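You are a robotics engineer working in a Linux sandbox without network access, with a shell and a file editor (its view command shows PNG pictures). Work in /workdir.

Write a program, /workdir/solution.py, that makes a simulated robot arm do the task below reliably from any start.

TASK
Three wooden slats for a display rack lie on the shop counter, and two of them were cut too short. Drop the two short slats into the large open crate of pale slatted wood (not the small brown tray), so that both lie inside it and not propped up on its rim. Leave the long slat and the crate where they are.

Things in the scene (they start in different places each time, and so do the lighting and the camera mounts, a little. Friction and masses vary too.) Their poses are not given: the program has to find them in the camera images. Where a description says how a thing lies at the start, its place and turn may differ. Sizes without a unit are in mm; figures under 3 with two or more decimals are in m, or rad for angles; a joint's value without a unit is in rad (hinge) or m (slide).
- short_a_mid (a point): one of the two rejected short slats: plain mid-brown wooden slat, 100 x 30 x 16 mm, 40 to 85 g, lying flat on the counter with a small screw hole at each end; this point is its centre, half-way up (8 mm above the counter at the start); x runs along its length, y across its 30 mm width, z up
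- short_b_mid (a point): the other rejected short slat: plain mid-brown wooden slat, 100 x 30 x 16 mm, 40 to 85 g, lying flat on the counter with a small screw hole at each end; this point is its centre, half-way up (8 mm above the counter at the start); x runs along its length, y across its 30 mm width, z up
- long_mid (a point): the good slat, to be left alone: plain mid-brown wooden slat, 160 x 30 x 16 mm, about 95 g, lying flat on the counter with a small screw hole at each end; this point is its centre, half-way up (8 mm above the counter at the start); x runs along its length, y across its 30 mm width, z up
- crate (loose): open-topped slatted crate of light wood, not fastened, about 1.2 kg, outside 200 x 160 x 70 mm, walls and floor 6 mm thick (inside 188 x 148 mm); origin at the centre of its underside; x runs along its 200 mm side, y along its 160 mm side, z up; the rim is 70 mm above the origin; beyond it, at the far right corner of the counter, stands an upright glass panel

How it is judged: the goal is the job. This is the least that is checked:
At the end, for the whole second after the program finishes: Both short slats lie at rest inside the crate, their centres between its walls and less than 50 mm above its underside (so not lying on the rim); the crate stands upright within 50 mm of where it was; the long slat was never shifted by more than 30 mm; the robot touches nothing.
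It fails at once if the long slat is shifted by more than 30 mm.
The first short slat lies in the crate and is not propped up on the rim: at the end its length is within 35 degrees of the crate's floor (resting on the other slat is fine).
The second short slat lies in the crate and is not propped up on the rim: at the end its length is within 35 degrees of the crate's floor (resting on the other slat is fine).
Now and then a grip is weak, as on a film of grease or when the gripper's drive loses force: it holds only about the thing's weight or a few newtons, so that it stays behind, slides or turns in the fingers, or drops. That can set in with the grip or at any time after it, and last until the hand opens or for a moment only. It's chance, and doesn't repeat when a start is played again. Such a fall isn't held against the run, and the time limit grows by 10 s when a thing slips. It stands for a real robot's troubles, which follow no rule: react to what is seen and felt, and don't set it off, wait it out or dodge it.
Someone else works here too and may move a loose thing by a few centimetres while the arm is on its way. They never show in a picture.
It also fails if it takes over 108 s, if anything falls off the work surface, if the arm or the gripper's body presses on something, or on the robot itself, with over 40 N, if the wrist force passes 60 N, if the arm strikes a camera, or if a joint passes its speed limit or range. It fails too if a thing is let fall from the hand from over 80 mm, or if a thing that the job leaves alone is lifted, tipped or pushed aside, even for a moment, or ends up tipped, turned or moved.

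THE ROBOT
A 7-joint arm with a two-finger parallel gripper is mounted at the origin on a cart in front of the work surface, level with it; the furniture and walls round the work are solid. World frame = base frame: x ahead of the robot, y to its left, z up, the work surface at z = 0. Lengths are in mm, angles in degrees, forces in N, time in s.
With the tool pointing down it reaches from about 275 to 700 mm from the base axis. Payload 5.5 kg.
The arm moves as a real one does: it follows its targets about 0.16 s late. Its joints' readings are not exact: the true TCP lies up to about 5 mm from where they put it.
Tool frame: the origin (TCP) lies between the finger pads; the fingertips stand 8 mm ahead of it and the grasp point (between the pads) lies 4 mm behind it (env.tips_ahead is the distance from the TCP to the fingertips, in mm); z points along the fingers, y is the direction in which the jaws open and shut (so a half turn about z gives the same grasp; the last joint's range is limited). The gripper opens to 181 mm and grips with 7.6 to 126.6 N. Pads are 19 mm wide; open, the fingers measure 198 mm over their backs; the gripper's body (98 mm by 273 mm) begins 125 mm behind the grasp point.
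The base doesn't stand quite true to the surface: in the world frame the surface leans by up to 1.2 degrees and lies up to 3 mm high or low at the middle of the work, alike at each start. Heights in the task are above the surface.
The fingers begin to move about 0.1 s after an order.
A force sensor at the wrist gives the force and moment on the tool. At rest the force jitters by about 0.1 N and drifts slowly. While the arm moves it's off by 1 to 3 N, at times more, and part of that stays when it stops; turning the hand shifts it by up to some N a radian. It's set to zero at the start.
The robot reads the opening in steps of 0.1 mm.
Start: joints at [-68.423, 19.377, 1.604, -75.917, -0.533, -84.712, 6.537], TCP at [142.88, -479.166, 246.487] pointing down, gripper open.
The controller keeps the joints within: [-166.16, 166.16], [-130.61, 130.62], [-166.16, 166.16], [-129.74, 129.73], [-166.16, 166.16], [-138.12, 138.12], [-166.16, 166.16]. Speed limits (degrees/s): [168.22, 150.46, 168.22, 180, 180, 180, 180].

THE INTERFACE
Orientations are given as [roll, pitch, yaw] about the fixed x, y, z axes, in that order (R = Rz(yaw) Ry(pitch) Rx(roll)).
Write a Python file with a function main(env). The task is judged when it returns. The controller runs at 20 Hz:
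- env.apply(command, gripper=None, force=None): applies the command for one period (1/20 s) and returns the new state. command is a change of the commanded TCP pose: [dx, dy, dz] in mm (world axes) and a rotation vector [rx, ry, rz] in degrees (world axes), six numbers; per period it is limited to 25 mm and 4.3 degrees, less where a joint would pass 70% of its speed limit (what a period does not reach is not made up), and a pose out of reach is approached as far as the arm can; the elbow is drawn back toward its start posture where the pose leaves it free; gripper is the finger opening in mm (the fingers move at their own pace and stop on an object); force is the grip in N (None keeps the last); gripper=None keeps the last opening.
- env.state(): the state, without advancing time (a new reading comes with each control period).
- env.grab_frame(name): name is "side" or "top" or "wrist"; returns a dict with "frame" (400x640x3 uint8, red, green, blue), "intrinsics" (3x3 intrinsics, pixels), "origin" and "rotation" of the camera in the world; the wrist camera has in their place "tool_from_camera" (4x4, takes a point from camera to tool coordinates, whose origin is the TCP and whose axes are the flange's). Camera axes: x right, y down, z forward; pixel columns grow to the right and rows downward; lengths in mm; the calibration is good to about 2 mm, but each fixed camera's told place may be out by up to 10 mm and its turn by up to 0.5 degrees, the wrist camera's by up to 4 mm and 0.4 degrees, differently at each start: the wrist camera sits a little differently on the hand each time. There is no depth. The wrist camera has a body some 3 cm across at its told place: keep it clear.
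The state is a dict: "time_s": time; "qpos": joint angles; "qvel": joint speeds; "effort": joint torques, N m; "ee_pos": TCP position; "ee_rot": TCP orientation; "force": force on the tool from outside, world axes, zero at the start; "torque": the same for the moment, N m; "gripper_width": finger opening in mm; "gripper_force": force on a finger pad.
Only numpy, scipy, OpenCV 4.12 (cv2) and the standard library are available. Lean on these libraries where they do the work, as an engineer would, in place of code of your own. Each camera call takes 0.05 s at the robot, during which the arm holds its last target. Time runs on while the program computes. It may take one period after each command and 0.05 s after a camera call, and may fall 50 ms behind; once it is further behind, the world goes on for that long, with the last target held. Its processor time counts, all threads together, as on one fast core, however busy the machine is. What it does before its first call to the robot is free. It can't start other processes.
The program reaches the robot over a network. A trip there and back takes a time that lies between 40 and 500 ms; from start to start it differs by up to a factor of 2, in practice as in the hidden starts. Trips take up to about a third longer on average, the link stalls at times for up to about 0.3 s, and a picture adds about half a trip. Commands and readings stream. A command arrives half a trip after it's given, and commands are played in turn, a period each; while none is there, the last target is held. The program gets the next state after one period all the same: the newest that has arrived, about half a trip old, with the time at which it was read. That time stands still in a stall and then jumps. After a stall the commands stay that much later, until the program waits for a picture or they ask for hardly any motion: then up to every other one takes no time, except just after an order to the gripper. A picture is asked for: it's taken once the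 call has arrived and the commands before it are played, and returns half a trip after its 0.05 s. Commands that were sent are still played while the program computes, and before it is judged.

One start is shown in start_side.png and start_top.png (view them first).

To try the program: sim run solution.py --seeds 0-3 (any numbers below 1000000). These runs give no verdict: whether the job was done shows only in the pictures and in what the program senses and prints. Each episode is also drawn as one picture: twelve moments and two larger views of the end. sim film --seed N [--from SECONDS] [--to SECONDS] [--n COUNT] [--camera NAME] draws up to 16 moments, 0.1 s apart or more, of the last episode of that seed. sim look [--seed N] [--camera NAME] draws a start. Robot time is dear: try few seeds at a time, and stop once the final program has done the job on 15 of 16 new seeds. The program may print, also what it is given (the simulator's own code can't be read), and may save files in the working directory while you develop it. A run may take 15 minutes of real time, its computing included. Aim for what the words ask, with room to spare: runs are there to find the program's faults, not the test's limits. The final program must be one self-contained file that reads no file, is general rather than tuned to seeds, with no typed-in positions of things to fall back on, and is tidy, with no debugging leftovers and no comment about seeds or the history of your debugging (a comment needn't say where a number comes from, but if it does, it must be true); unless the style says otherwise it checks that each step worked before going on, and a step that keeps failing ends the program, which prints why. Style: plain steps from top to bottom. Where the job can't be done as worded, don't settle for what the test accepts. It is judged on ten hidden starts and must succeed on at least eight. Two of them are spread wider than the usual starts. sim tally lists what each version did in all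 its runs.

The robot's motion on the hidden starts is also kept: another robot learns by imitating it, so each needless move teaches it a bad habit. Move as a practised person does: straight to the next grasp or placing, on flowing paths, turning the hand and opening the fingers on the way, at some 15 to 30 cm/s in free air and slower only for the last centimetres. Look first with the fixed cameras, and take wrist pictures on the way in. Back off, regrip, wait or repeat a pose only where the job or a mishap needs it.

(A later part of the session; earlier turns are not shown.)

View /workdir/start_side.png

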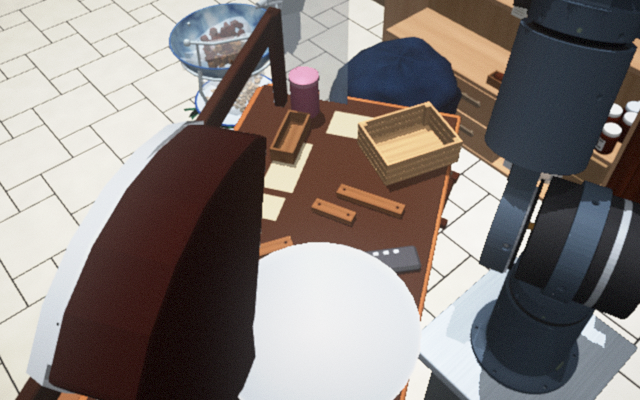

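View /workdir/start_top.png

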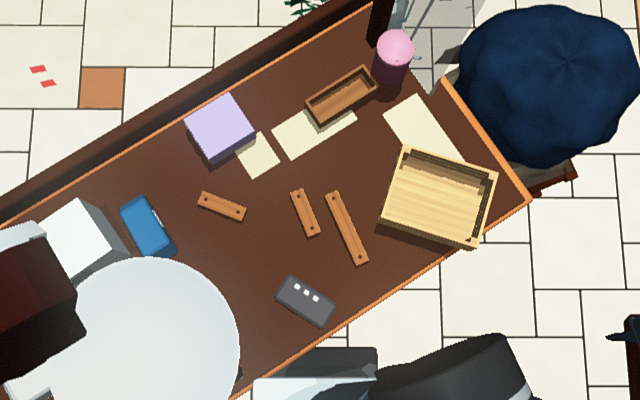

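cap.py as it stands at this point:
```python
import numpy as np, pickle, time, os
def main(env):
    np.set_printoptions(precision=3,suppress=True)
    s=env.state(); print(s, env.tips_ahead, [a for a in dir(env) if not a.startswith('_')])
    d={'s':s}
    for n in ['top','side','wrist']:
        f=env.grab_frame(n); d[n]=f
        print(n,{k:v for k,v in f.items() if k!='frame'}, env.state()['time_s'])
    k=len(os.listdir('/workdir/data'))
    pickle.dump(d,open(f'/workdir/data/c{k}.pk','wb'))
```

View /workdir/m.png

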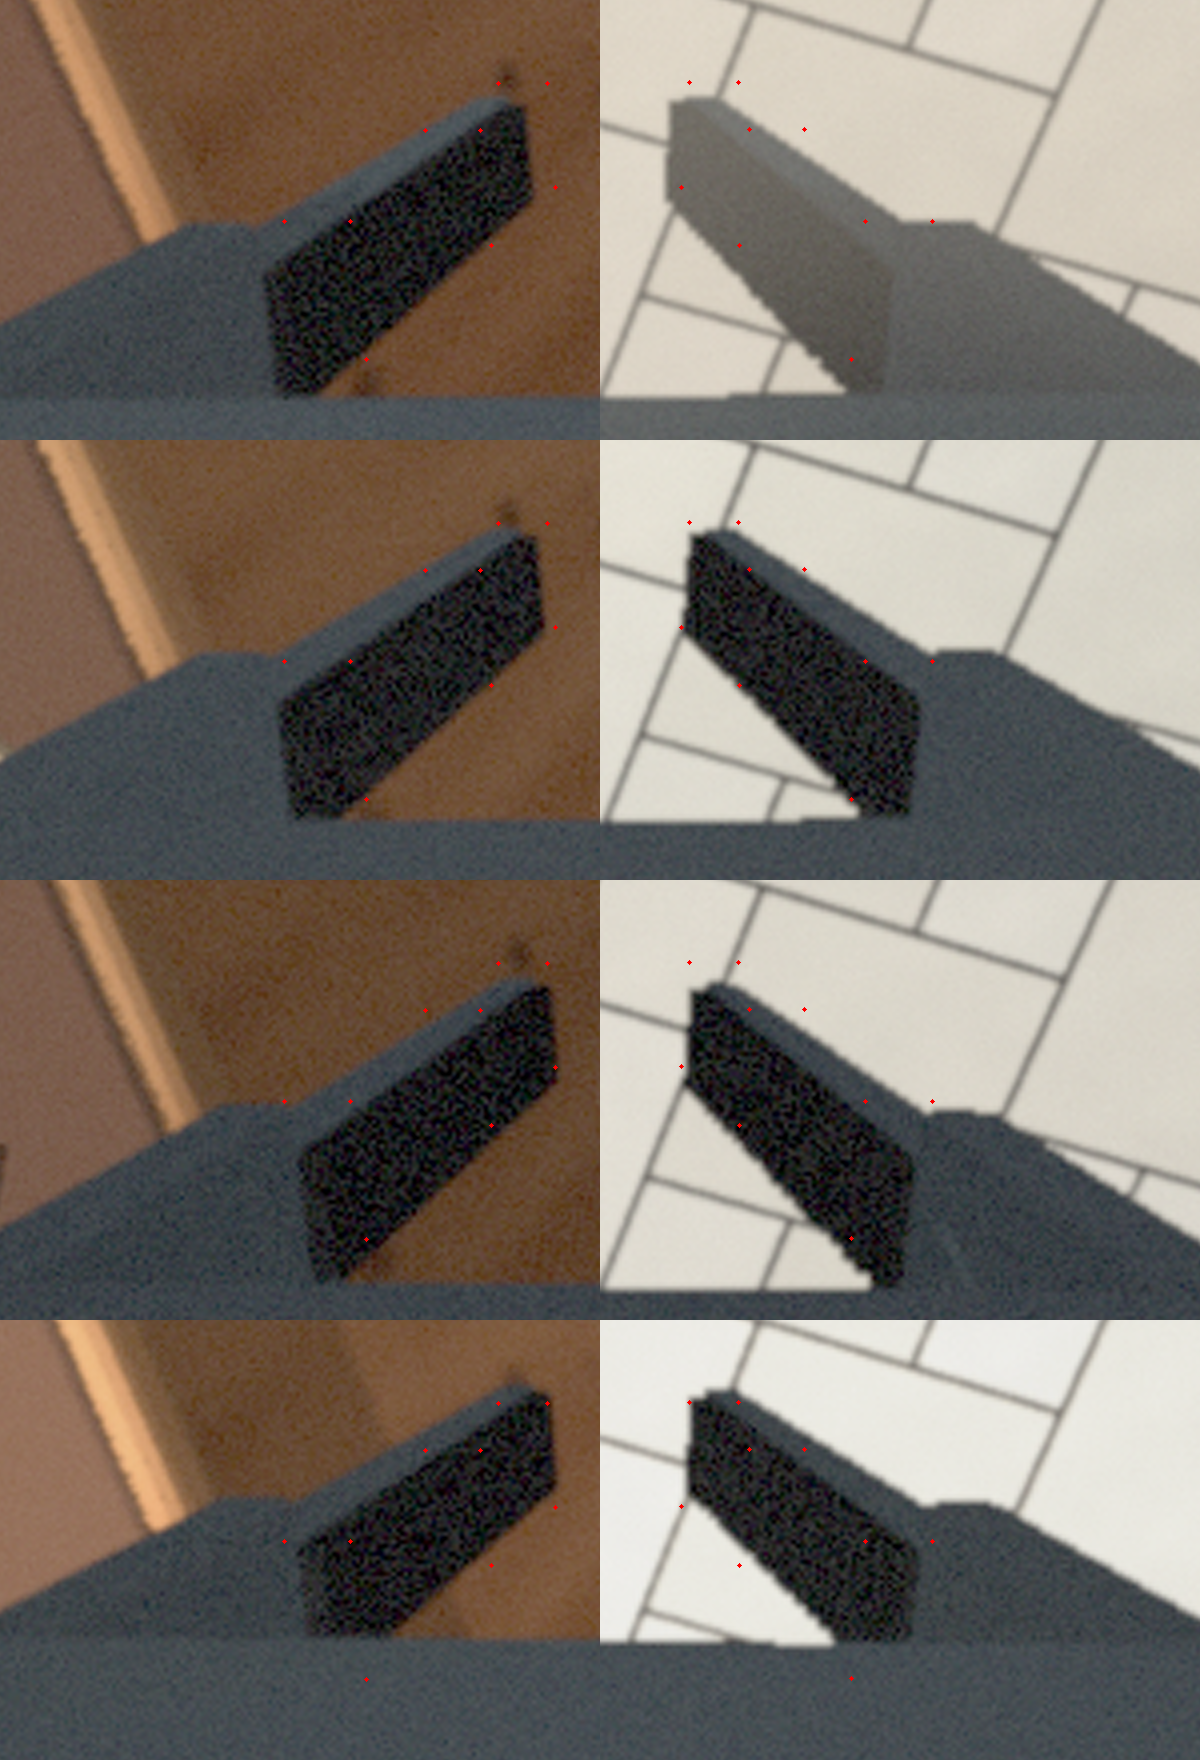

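```bash
cd /workdir; cat > p1.py <<'E'
"""Put the two short slats into the crate.  Lengths in mm, angles in degrees."""
import itertools
from dataclasses import dataclass, replace

import cv2
import numpy as np
from scipy.spatial.transform import Rotation

cv2.setNumThreads(1)

SHORT, SHORT_ON_EDGE, LONG, CRATE = (100, 30, 16), (100, 16, 30), (160, 30, 16), (200, 160, 70)
WALL = 6                  # thickness of the crate's walls and floor
HOLE_SPACING = 72.0       # between a short slat's screw holes
UP = np.array([0.0, 0.0, 1.0])


class Failure(Exception):
    """A step that keeps failing."""


def counter_height(xy):
    """The counter's slightly leaning plane in the robot's frame."""
    return 0.0 + (np.asarray(xy)[..., :2] - (500, 0)) @ (0.0, 0.0)


def turn(yaw, pitch=0.0, roll=0.0):
    angles = np.stack(np.broadcast_arrays(roll, pitch, yaw), axis=-1)
    return Rotation.from_euler("xyz", angles, degrees=True).as_matrix()


def grid(*axes):
    return np.stack(np.meshgrid(*axes, indexing="ij"), axis=-1).reshape(-1, len(axes))


@dataclass
class Thing:
    """A slat or the crate, as a box."""
    size: tuple
    centre: np.ndarray
    yaw: float
    pitch: float = 0.0
    quality: float = 0.0      # share of the visible outline that the picture bears out

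    def local(self, points):
        return (points - self.centre) @ turn(self.yaw, self.pitch)

    def covers(self, points, margin=0.0):
        offsets = np.abs((points[..., :2] - self.centre[:2]) @ turn(self.yaw)[:2, :2])
        return np.all(offsets < np.array(self.size[:2]) / 2 + margin, axis=-1)


# ---------------------------------------------------------------- seeing

class View:
    """A calibrated picture, reduced to colour ratios that shadows do not change."""

    def __init__(self, shot, origin, rotation):
        self.origin = origin
        self.projection = (shot["intrinsics"] @ rotation.T).T
        self.focal = shot["intrinsics"][0, 0]
        rgb = cv2.GaussianBlur(shot["frame"].astype(np.float32), (0, 0), 0.8)
        r, g, b = cv2.split(np.log(rgb + 2))
        yellow, red = g - b, r - g
        self.layers = {
            "slat": yellow + np.minimum(red - 0.4, 0),
            "crate": yellow - 1.5 * red + 1.5 * np.minimum(yellow - 0.4, 0),
            "light": r,
            "not finger": (2 * rgb[..., 0] - rgb[..., 2]) / 255,
        }

    def pixels(self, points):
        rays = (points - self.origin) @ self.projection
        return (rays[..., :2] / rays[..., 2:]).astype(np.float32)

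    def sample(self, layer, points):
        """A layer's values at an (n, m, 3) array of points; NaN where they cannot be seen."""
        return cv2.remap(self.layers[layer], self.pixels(points), None, cv2.INTER_LINEAR,
                         borderValue=np.nan)

    def hide(self, corners):
        hull = cv2.convexHull(self.pixels(corners).astype(np.int32))
        for layer in self.layers.values():
            cv2.fillConvexPoly(layer, hull, np.nan)


def outline_support(view, size, centres, rotations, reach, count):
    """For many poses of a box: the colour step, 0 to 1, at `count` places on each of its sides."""
    half = np.array(size) / 2
    normals = np.repeat([[1, 0, 0], [-1, 0, 0], [0, 1, 0], [0, -1, 0]], count, axis=0)
    along = np.tile(np.linspace(-0.8, 0.8, count), 4)[:, None] * np.abs(normals[:, [1, 0, 2]])
    camera = np.einsum("nji,nj->ni", rotations, view.origin - centres)
    side_seen = camera @ normals.T > np.abs(normals) @ half
    outline = (normals + along + np.where(side_seen, -1, 1)[..., None] * UP) * half
    to_world = rotations.transpose(0, 2, 1)
    outline, outward = outline @ to_world + centres[:, None], reach * normals @ to_world
    layer = "crate" if size == CRATE else "slat"
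    step = view.sample(layer, outline - outward) - view.sample(layer, outline + outward)
    return np.tanh(step / 0.13)


def resting_centres(size, poses, base):
    """Centres of boxes (x, y, yaw, pitch) whose lowest edge lies `base` above the counter."""
    pitch = np.radians(poses[:, 3])
    rise = (size[0] * np.abs(np.sin(pitch)) + size[2] * np.cos(pitch)) / 2
    return np.column_stack([poses[:, :2], counter_height(poses) + base + rise])


def find(view, size, near, radius, others=(), base=0.0, pitches=(0,)):
    """The box of this size that best fits the picture within `radius` of a point, or None."""
    def score(poses, reach, count):
        support = outline_support(view, size, resting_centres(size, poses, base),
                                  turn(poses[:, 2], poses[:, 3]), reach, count)
        seen = np.isfinite(support).sum(axis=1)
        return np.nansum(support, axis=1) / np.maximum(seen, 0.7 * support.shape[1])

    # Coarse search over the places that have the right colour.
    spacing = 10 if size == CRATE else 6
    offsets = np.arange(-radius, radius + 1, spacing)
    places = grid(offsets, offsets)
    places = places[np.linalg.norm(places, axis=1) <= radius] + near[:2]
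    for other in others:
        places = places[~other.covers(places, 8)]
    if len(places) > 450:
        ring = turn(np.arange(0, 360, 30))[:, :, 0]
        points = np.column_stack([places, counter_height(places) + base + size[2]])[:, None]
        if size == CRATE:
            merit = np.sort(view.sample("crate", points + 65 * ring), axis=1)[:, 1]
        else:
            core = view.sample("slat", points + 6 * ring).min(axis=1)
            surround = np.sort(view.sample("slat", points + 28 * ring), axis=1)[:, 7]
            merit = core - surround + 0.5 * core
        places = places[np.argsort(-np.nan_to_num(merit, nan=-9))[:450]]
    if not len(places):
        return None
    turns = grid(np.arange(-180, 0, 1000 / size[0]), pitches)
    poses = np.hstack([np.repeat(places, len(turns), axis=0), np.tile(turns, (len(places), 1))])
    poses = poses[np.argsort(-score(poses, spacing, 4))[:200]]

    # Refine the best few distinct ones on ever finer grids.
    pixel = np.linalg.norm(view.origin - near) / view.focal
    steps = grid(*[np.arange(-2, 3)] * 3, [-1, 0, 1] if any(pitches) else [0])
    steps = steps * (1, 1, 115 / size[0], 3)
    best = None
    for _ in range(4):
        pose = poses[0]
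        for step in (2.5, 1.5, 0.8, 0.4):
            trials = pose + step * steps
            pose = trials[np.argmax(score(trials, max(2 * step, pixel), 10))]
        quality = score(pose[None], max(3, 2 * pixel), 10)[0]
        if best is None or quality > best.quality:
            centre = resting_centres(size, pose[None], base)[0]
            best = Thing(size, centre, pose[2], pose[3], quality)
        poses = poses[np.linalg.norm(poses[:, :2] - poses[0, :2], axis=1) > 15]
        if not len(poses):
            break
    return best if best.quality > MIN_QUALITY else None

MIN_QUALITY=0.3

def measure_by_holes(view, slat):
    """The slat placed by its two screw holes, whose spacing also gives its height."""
    patch = grid(*[np.arange(-6, 6.1, 0.5)] * 2, [slat.size[2] / 2])
    rays = []
    for end in (-1, 1):
        points = slat.centre + (patch + (end * HOLE_SPACING / 2, 0, 0)) @ turn(slat.yaw).T
        light = view.sample("light", points[None])[0]
        dark = np.percentile(light, 55) - light
        weights = np.clip(dark / dark.max() - 0.4, 0, 0.3)
        if not dark.max() > 0.25:
            return slat
        hole = np.average(points, axis=0, weights=weights)
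        if np.average(np.linalg.norm(points - hole, axis=1), weights=weights) > 3.5:
            return slat
        rays.append(hole - view.origin)
    span = rays[1] - rays[0]
    top = view.origin + np.mean(rays, axis=0) * HOLE_SPACING / np.linalg.norm(span)
    return replace(slat, centre=top - UP * slat.size[2] / 2,
                   yaw=np.degrees(np.arctan2(span[1], span[0])))


def calibrate_wrist_camera(shot, opening):
    """The camera's pose on the hand, corrected by where it sees the edges of the open fingers."""
    mount = shot["tool_from_camera"].copy()
    view = View(shot, mount[:3, 3], mount[:3, :3])
    pad = opening / 2
    edges = [((-7, pad, 8), (7, pad, 8), (0, 0, 2.5)),            # from, to, outward
             ((-9.5, pad, 3), (-9.5, pad, -35), (-1.2, 0, 0)),
             ((9.5, pad + 7, -3), (9.5, pad + 7, -40), (1.2, 0, 0))]
    points = np.vstack([np.linspace(a, b, 10) for a, b, _ in edges])
    outward = np.repeat([out for _, _, out in edges], 10, axis=0)
    points, outward = np.vstack([points, points * (1, -1, 1)]), np.vstack([outward, outward])
    shift = np.zeros(3)
    for step, reach in ((2.0, 2), (0.7, 1), (0.25, 0.7)):
        trials = shift + step * grid(*[np.arange(-3, 4)] * 3)
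        moved = points - trials[:, None]
        contrast = (view.sample("not finger", moved + reach * outward)
                    - view.sample("not finger", moved - reach * outward))
        shift = trials[np.argmax(np.tanh(contrast / 0.5).sum(axis=1))]
    mount[:3, 3] += shift
    return mount
E
cat > tv.py <<'E'
import pickle,time,glob,sys,importlib
S=importlib.import_module(sys.argv[1]);globals().update({k:v for k,v in vars(S).items() if k[0]!='_'})
np.set_printoptions(precision=1,suppress=True,linewidth=200)
caps=[pickle.load(open(f'data/c{k}.pk','rb')) for k in range(8)]
for d in caps: print(calibrate_wrist_camera(d['wrist'],180.9)[:3,3]-d['wrist']['tool_from_camera'][:3,3])
ref=caps[0]['top'];sift=cv2.SIFT_create();k0,d0=sift.detectAndCompute(ref['frame'],None)
def draw(im,v,t,c):
    for z in (1,-1):
        P=t.centre+np.array([[1,1,z],[1,-1,z],[-1,-1,z],[-1,1,z]])*np.array(t.size)/2@turn(t.yaw,t.pitch).T
        cv2.polylines(im,[(v.pixels(P)*16).astype('i4')],True,c,1,cv2.LINE_AA,4)
        if t.size!=CRATE:break
out=[];res={}
for fn in sorted(glob.glob('looks/*.png')):
    im=cv2.imread(fn)[:,:,::-1].copy();k1,d1=sift.detectAndCompute(im,None)
    m=[a for a,b in cv2.BFMatcher().knnMatch(d1,d0,2) if a.distance<.8*b.distance]
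    A,_=cv2.estimateAffinePartial2D(np.array([k1[a.queryIdx].pt for a in m]),np.array([k0[a.trainIdx].pt for a in m]))
    im=cv2.warpAffine(im,A,(640,400),flags=cv2.INTER_CUBIC)
    t0=time.process_time()
    v=View(dict(ref,frame=im),ref['origin'],turn(*ref['rotation'][::-1]))
    near=np.array([500,0,0.])
    c=find(v,CRATE,near,420);l=find(v,LONG,near,420,[c]);a=find(v,SHORT,near,420,[c,l]);b=find(v,SHORT,near,420,[c,l,a]);x=find(v,SHORT,near,420,[c,l,a,b])
    print(fn,np.array([t.quality*100 if t else 0 for t in(c,l,a,b,x)]),round(time.process_time()-t0,2))
    res[fn]=[(t.size,t.centre,t.yaw) for t in(c,l,a,b)]
    for t,col in zip((c,l,a,b),((0,0,255),(255,0,0),(0,255,0),(0,255,0))):draw(im,v,t,col)
    out.append(im[50:320,150:550,::-1])
pickle.dump(res,open('scenes.pk','wb'))
for n,o in(('m.png',out[:30]),('m2.png',out[30:60])):cv2.imwrite(n,np.vstack([np.hstack(o[i:i+5]) for i in range(0,30,5)]))
E
OMP_NUM_THREADS=1 python3 tv.py p1
```

```text
[1.  3.3 1.8]
[-0.7  0.7  3.2]
[ 2.2 -0.2  0.9]
[-3.5 -0.2  0.2]
[-1.3  0.5 -1.8]
[-0.2 -0.5  4. ]
[0.5 1.8 2.5]
[-0.2  1.3  2.2]
looks/100.png [98.8 86.4 89.5 83.4 68.2] 0.29
looks/101.png [99.8 80.2 90.1 80.  65.5] 0.3
looks/102.png [97.8 84.6 93.8 86.  68. ] 0.29
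Traceback (most recent call last):
  File "/workdir/tv.py", line 21, in <module>
    c=find(v,CRATE,near,420);l=find(v,LONG,near,420,[c]);a=find(v,SHORT,near,420,[c,l]);b=find(v,SHORT,near,420,[c,l,a]);x=find(v,SHORT,near,420,[c,l,a,b])
                               ~~~~^^^^^^^^^^^^^^^^^^^^^
  File "/workdir/p1.py", line 122, in find
    places = places[~other.covers(places, 8)]
                     ^^^^^^^^^^^^
AttributeError: 'NoneType' object has no attribute 'covers'
```

```bash
cd /workdir; sed -i 's/^MIN_QUALITY=0.3/MIN_QUALITY=-1/' p1.py; sed -i 's/x=find(v,SHORT,near,420,\[c,l,a,b\])/x=find(v,SHORT,near,420,[c,l,a,b])/; s/zip((c,l,a,b),((0,0,255),(255,0,0),(0,255,0),(0,255,0)))/zip((c,l,a,b,x),((0,0,255),(255,0,0),(0,255,0),(0,255,0),(255,0,255)))/' tv.py;  OMP_NUM_THREADS=1 python3 tv.py p1 | tail -60
```

View /workdir/m.png

```text
looks/100.png [98.8 86.4 89.5 83.4 68.2] 0.29
looks/101.png [99.8 80.2 90.1 80.  65.5] 0.28
looks/102.png [97.8 84.6 93.8 86.  68. ] 0.29
looks/103.png [0. 0. 0. 0. 0.] 0.29
looks/104.png [99.6 81.3 80.6 80.3 71.2] 0.28
looks/105.png [99.4 77.5 69.3 66.8 66.4] 0.29
looks/106.png [94.9 91.6 91.1 90.9 66. ] 0.28
looks/107.png [99.8 91.7 83.8 83.5 68.9] 0.28
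looks/108.png [99.8 79.2 78.8 78.6 65.8] 0.28
looks/109.png [99.7 86.1 80.  76.3 67.1] 0.29
looks/110.png [95.5 90.6 83.5 83.5 68.3] 0.29
looks/111.png [98.6 95.1 92.4 92.3 67.7] 0.29
looks/112.png [98.5 90.9 86.4 85.1 67.9] 0.29
looks/113.png [99.4 88.  93.  89.7 66.5] 0.28
looks/114.png [99.9 79.4 82.8 82.7 65.1] 0.28
looks/115.png [99.6 80.  85.4 76.  68. ] 0.28
looks/116.png [93.3 76.5 80.9 77.  68.8] 0.28
looks/117.png [99.2 86.3 92.1 92.  66.1] 0.28
looks/118.png [99.7 77.8 81.3 77.6 69.1] 0.28
looks/119.png [99.7 89.2 90.4 88.2 68. ] 0.27
looks/120.png [98.6 76.6 68.7 67.7 67.5] 0.27
looks/121.png [95.7 83.8 78.9 75.7 67.7] 0.28
looks/122.png [93.9 89.9 90.2 86.7 66.5] 0.28
looks/123.png [99.3 83.6 85.  83.8 67.7] 0.28
looks/124.png [99.6 87.  87.2 87.  70.1] 0.28
looks/125.png [99.3 77.6 90.3 78.6 65.9] 0.29
looks/126.png [99.6 90.6 83.9 78.6 71.6] 0.29
looks/127.png [97.8 86.6 86.5 84.2 67.7] 0.28
looks/128.png [99.8 93.3 88.3 87.3 70. ] 0.28
looks/129.png [99.9 82.5 87.2 84.  68.6] 0.29
looks/130.png [99.5 81.8 79.3 79.1 63.5] 0.29
looks/131.png [99.6 84.7 84.4 82.9 68. ] 0.28
looks/132.png [99.  90.9 84.4 82.5 69.1] 0.29
looks/133.png [99.4 88.5 82.7 82.4 70.4] 0.28
looks/134.png [99.  81.2 84.1 83.6 67. ] 0.28
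looks/135.png [97.4 88.8 98.7 91.2 70.3] 0.28
looks/136.png [99.8 77.8 73.2 67.9 66.6] 0.28
looks/137.png [99.4 78.2 85.1 71.3 68.2] 0.28
looks/138.png [99.1 80.7 88.  86.7 69.4] 0.29
looks/139.png [98.7 86.  90.  88.8 68. ] 0.28
looks/140.png [98.1 91.6 90.9 90.2 72.4] 0.29
looks/141.png [98.7 85.5 85.2 82.6 69.2] 0.29
looks/142.png [99.2 86.4 79.5 71.  67. ] 0.28
looks/143.png [97.6 86.9 88.5 84.3 68. ] 0.29
looks/144.png [97.3 82.4 86.1 85.4 67.9] 0.29
looks/145.png [99.3 81.2 82.6 80.8 67.3] 0.29
looks/146.png [96.7 88.  89.5 89.3 68.6] 0.29
looks/147.png [99.5 91.8 88.8 85.5 70.3] 0.29
looks/148.png [98.3 84.9 84.5 83.4 70.1] 0.29
looks/149.png [99.7 84.1 85.1 84.1 68.9] 0.29
looks/150.png [99.8 77.1 68.1 64.1 63.9] 0.28
looks/151.png [96.8 81.  91.4 85.6 71. ] 0.29
looks/152.png [99.4 85.8 76.5 76.4 70.3] 0.28
looks/153.png [99.4 86.2 86.3 84.8 69.9] 0.29
looks/154.png [94.8 82.3 90.5 86.1 70. ] 0.29
looks/155.png [98.7 83.2 83.7 83.1 66.9] 0.3
looks/156.png [99.7 91.2 91.7 91.6 69. ] 0.28
looks/157.png [99.8 74.  74.2 73.7 67. ] 0.3
looks/158.png [97.6 74.9 85.6 83.1 68.5] 0.3
looks/159.png [99.8 76.5 86.2 79.9 71.4] 0.29
```

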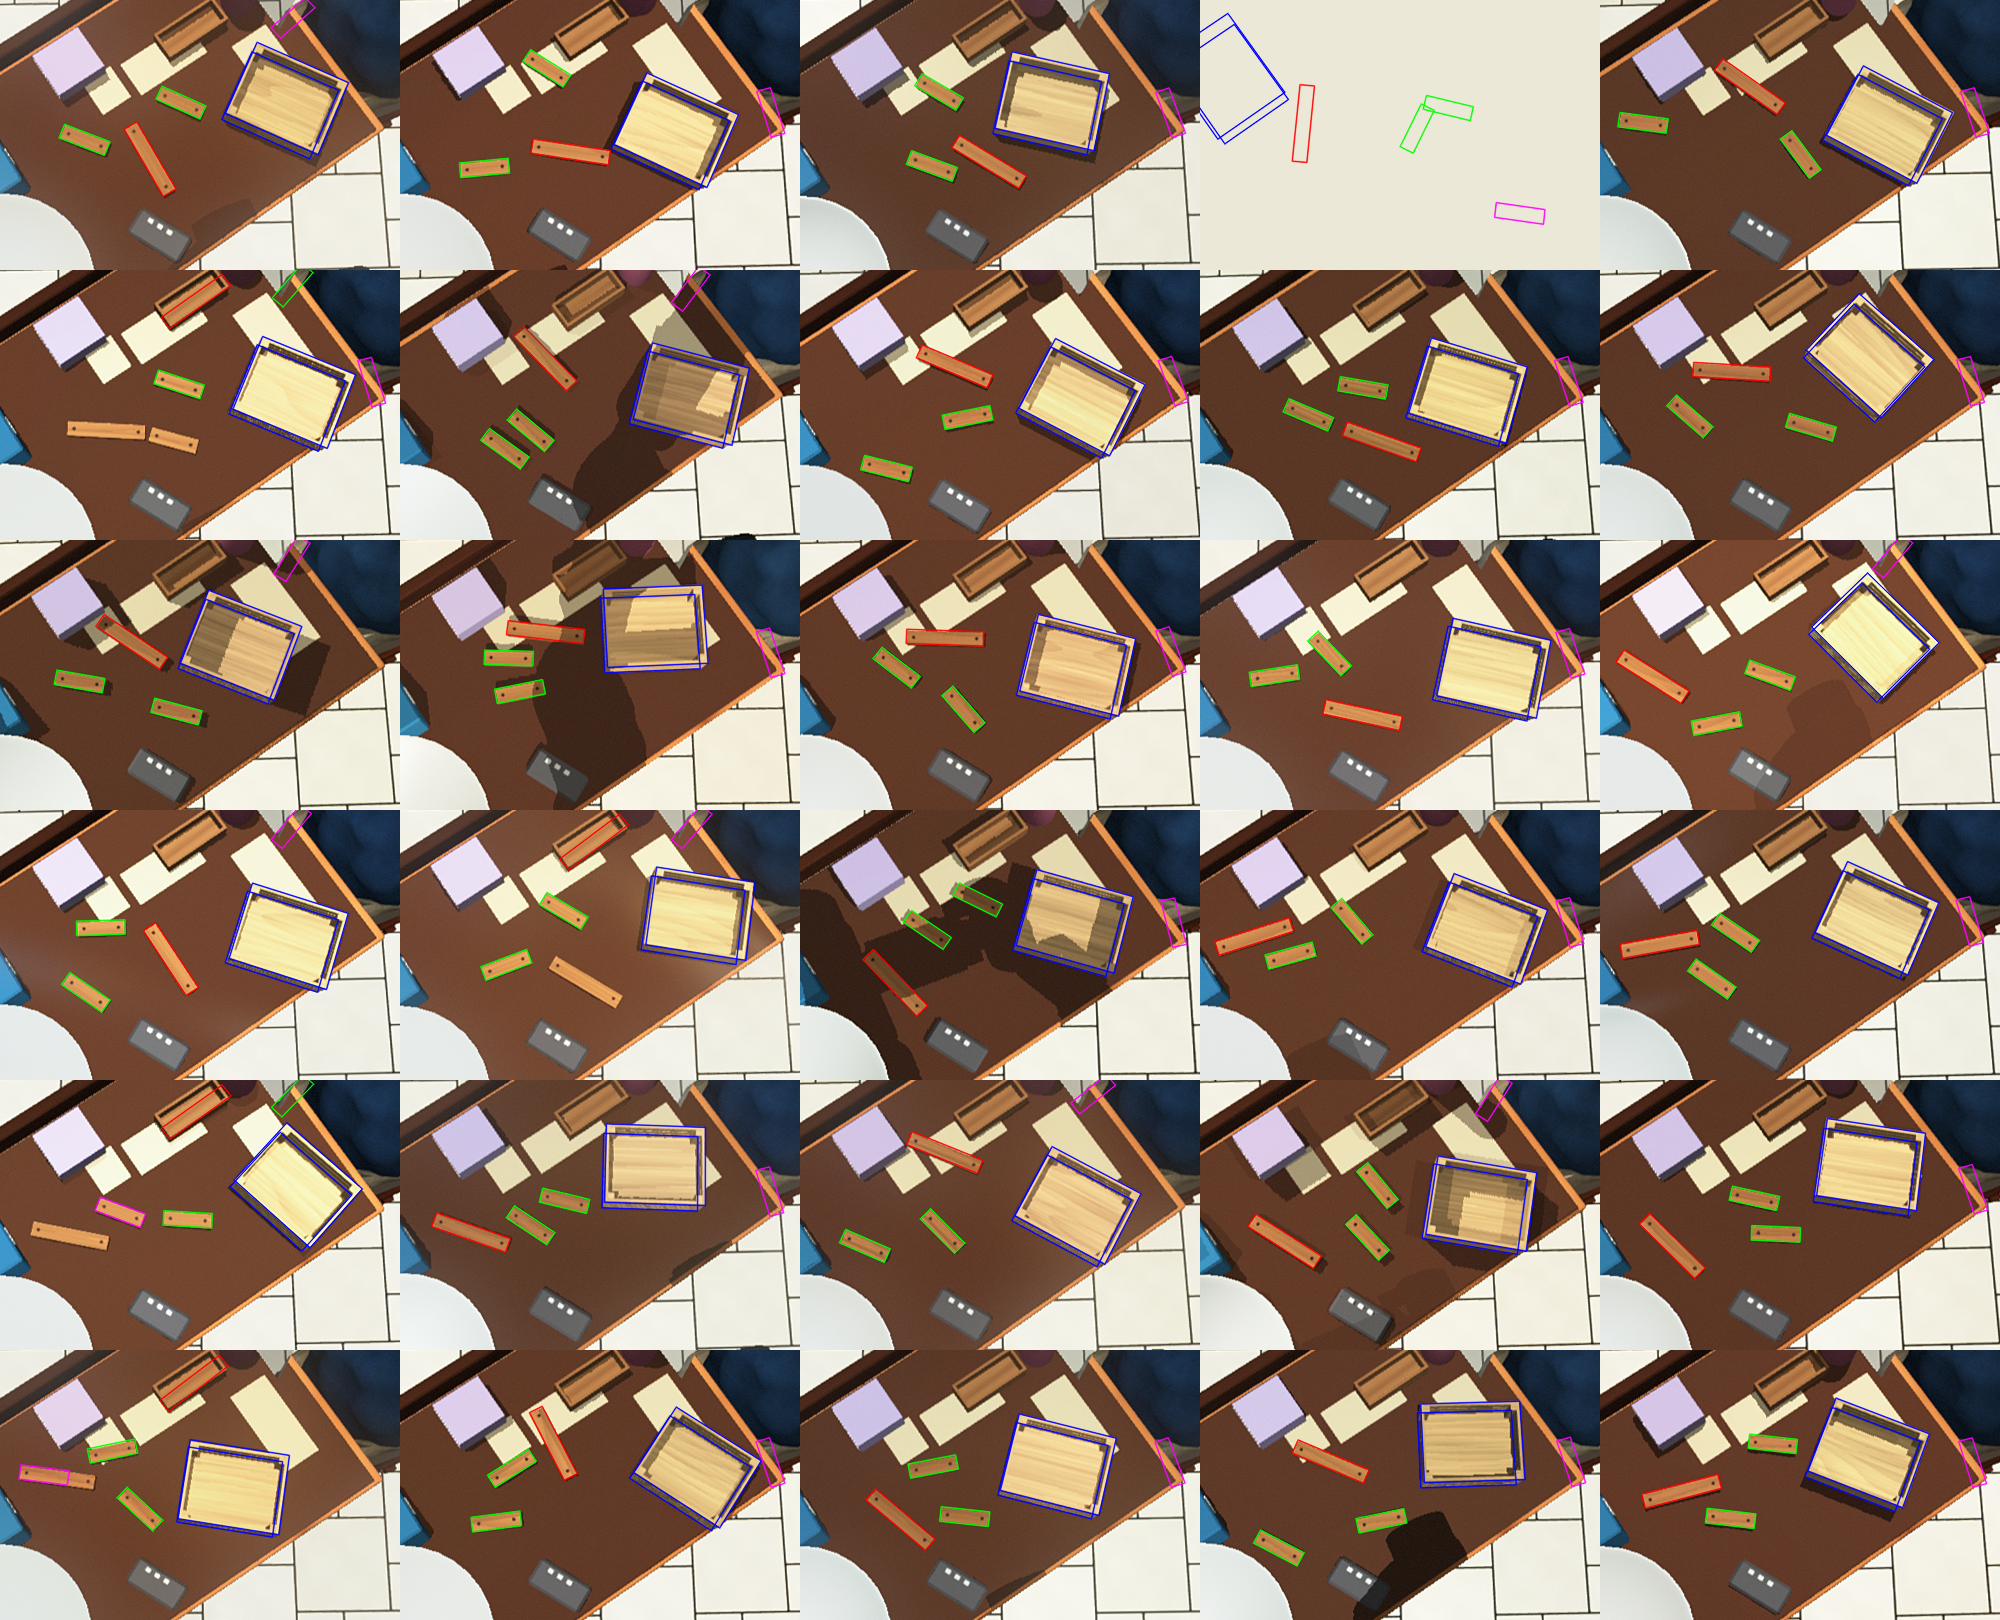

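```bash
cd /workdir; python3 -c "
import cv2,numpy as np
for s,p,q in((105,(270,215),(270,240)),(150,(275,175),(240,220)),(117,(362,180),(300,195)),(154,(330,210),(330,240)),(111,(272,183),(220,200))):
    im=cv2.GaussianBlur(cv2.imread(f'looks/{s}.png').astype('f4'),(0,0),1)
    for x,y in(p,q):
        b,g,r=im[y,x];print(s,im[y,x][::-1].round(),'yellow %.2f red %.2f'%(np.log((g+2)/(b+2)),np.log((r+2)/(g+2))))
"
python3 - <<'E'
s=open('/workdir/p1.py').read()
s=s.replace('''        seen = np.isfinite(support).sum(axis=1)
        return np.nansum(support, axis=1) / np.maximum(seen, 0.7 * support.shape[1])
''','''        support = support.reshape(len(poses), 4, count)
        seen, total = np.isfinite(support).sum(axis=2), np.nansum(support, axis=2)
        overall = total.sum(axis=1) / np.maximum(seen.sum(axis=1), 2.8 * count)
        weaker_flank = ((total + 0.5) / (seen + 1))[:, 2:].min(axis=1)
        return 0.7 * overall + 0.3 * weaker_flank
''')
s=s.replace('"slat": yellow + np.minimum(red - 0.4, 0),','"slat": np.maximum(yellow + np.minimum(red - 0.33, 0), 0.15) + 0.08 * r,')
s=s.replace('''    for other in others:
        places = places[~other.covers(places, 8)]
''','''    places = places[np.linalg.norm(places, axis=1) < 740]
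    for other in others:
        places = places[~other.covers(places, 8)]
''')
open('/workdir/p1.py','w').write(s)
s=open('/workdir/tv.py').read()
s=s.replace("    im=cv2.warpAffine","    if abs(np.linalg.det(A[:,:2])-1)>.2:A=np.eye(2,3)\n    im=cv2.warpAffine")
s=s.replace("[c]","[c,TR]").replace("[c,l","[TR,c,l").replace("out=[];","TR=Thing((150,62,35),np.array([729,-20,17.]),-56);out=[];")
open('/workdir/tv.py','w').write(s)
E
OMP_NUM_THREADS=1 python3 tv.py p1 | tail -60
```

View /workdir/m2.png

```text
105 [215. 148.  85.] yellow 0.55 red 0.37
105 [107.  64.  43.] yellow 0.38 red 0.50
150 [240. 173. 103.] yellow 0.51 red 0.33
150 [120.  72.  48.] yellow 0.40 red 0.49
117 [52. 32. 23.] yellow 0.32 red 0.47
117 [53. 32. 22.] yellow 0.34 red 0.47
154 [125.  81.  48.] yellow 0.50 red 0.42
154 [62. 39. 27.] yellow 0.36 red 0.45
111 [197. 132.  74.] yellow 0.57 red 0.40
111 [97. 58. 39.] yellow 0.37 red 0.51
looks/100.png [97.2 92.5 94.3 90.8 43.9] 0.3
looks/101.png [98.4 91.  94.6 90.6 53.4] 0.3
looks/102.png [96.4 94.5 95.7 95.  50.6] 0.3
looks/103.png [96.2 88.4 90.2 89.6 50. ] 0.3
looks/104.png [98.2 89.8 90.4 89.9 52.8] 0.3
looks/105.png [97.9 92.4 92.5 91.5 54.4] 0.3
looks/106.png [90.5 94.9 95.7 95.7 51.7] 0.29
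looks/107.png [98.4 94.5 91.5 91.4 53.7] 0.3
looks/108.png [98.2 93.1 93.1 92.6 51.6] 0.29
looks/109.png [98.4 90.3 89.4 87.7 51.4] 0.29
looks/110.png [93.1 93.9 91.9 91.8 49.7] 0.29
looks/111.png [96.7 95.8 95.4 95.3 54. ] 0.29
looks/112.png [96.4 92.5 92.4 91.8 53.6] 0.3
looks/113.png [98.2 95.2 95.5 95.5 51.4] 0.3
looks/114.png [98.5 89.5 91.  90.5 51.8] 0.3
looks/115.png [98.4 93.7 94.6 93.  54. ] 0.3
looks/116.png [91.4 91.9 92.  91.9 46.8] 0.3
looks/117.png [97.3 93.3 95.1 94.6 55.9] 0.3
looks/118.png [98.4 89.1 90.3 89.4 55.1] 0.3
looks/119.png [98.2 94.7 94.8 94.6 50.9] 0.29
looks/120.png [96.8 91.3 90.9 90.8 52.7] 0.29
looks/121.png [93.6 91.9 89.2 87.  45.2] 0.3
looks/122.png [89.4 93.1 94.4 92.3 47. ] 0.29
looks/123.png [97.5 92.5 92.6 92.4 52.2] 0.29
looks/124.png [97.9 92.9 93.3 93.1 52.3] 0.29
looks/125.png [97.8 75.8 90.9 87.8 49.8] 0.29
looks/126.png [98.1 94.3 93.  91.2 59.6] 0.29
looks/127.png [95.3 92.4 92.1 90.6 51.1] 0.29
looks/128.png [98.3 96.1 95.5 95.3 53.1] 0.29
looks/129.png [98.4 91.5 92.8 92.4 53.6] 0.29
looks/130.png [98.2 94.8 94.7 94.5 51.7] 0.3
looks/131.png [98.2 92.8 92.1 91.7 48.1] 0.29
looks/132.png [96.9 94.5 93.2 92.6 56.9] 0.3
looks/133.png [98.  93.1 91.4 90.5 56.1] 0.29
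looks/134.png [97.7 91.3 91.3 91.  53.1] 0.29
looks/135.png [94.6 93.7 96.4 94.6 57. ] 0.28
looks/136.png [98.4 89.4 90.5 89.6 54.7] 0.28
looks/137.png [97.8 90.4 93.1 90.6 53.4] 0.29
looks/138.png [97.6 89.6 92.4 90.8 47. ] 0.28
looks/139.png [96.7 95.1 95.3 95.  52.2] 0.28
looks/140.png [96.9 94.5 94.5 94.2 56.6] 0.3
looks/141.png [96.7 93.2 92.7 92.6 52.9] 0.29
looks/142.png [97.7 90.6 90.9 87.8 48.3] 0.3
looks/143.png [95.5 93.3 94.3 92.2 50.4] 0.29
looks/144.png [95.2 90.4 92.4 91.4 48.4] 0.29
looks/145.png [97.9 90.  91.  90.2 50.1] 0.29
looks/146.png [94.9 94.9 95.  94.8 50.8] 0.28
looks/147.png [98.1 95.2 93.9 92.7 58.2] 0.29
looks/148.png [96.7 92.7 92.1 91.2 52.3] 0.29
looks/149.png [98.3 93.5 93.7 93.7 55.2] 0.29
looks/150.png [98.4 90.3 86.6 83.2 51. ] 0.29
looks/151.png [94.7 91.3 95.6 91.2 53.4] 0.3
looks/152.png [97.8 92.2 90.  89.5 53.6] 0.29
looks/153.png [97.9 92.6 92.2 91.6 50.8] 0.29
looks/154.png [92.6 90.8 91.8 91.7 53.7] 0.29
looks/155.png [97.4 91.9 92.1 91.7 53.1] 0.3
looks/156.png [98.3 94.5 94.7 94.6 50.6] 0.29
looks/157.png [98.4 93.  93.9 93.1 51.6] 0.29
looks/158.png [95.9 82.5 93.8 91.8 50.2] 0.28
looks/159.png [98.3 88.  91.  89.1 54.5] 0.3
```

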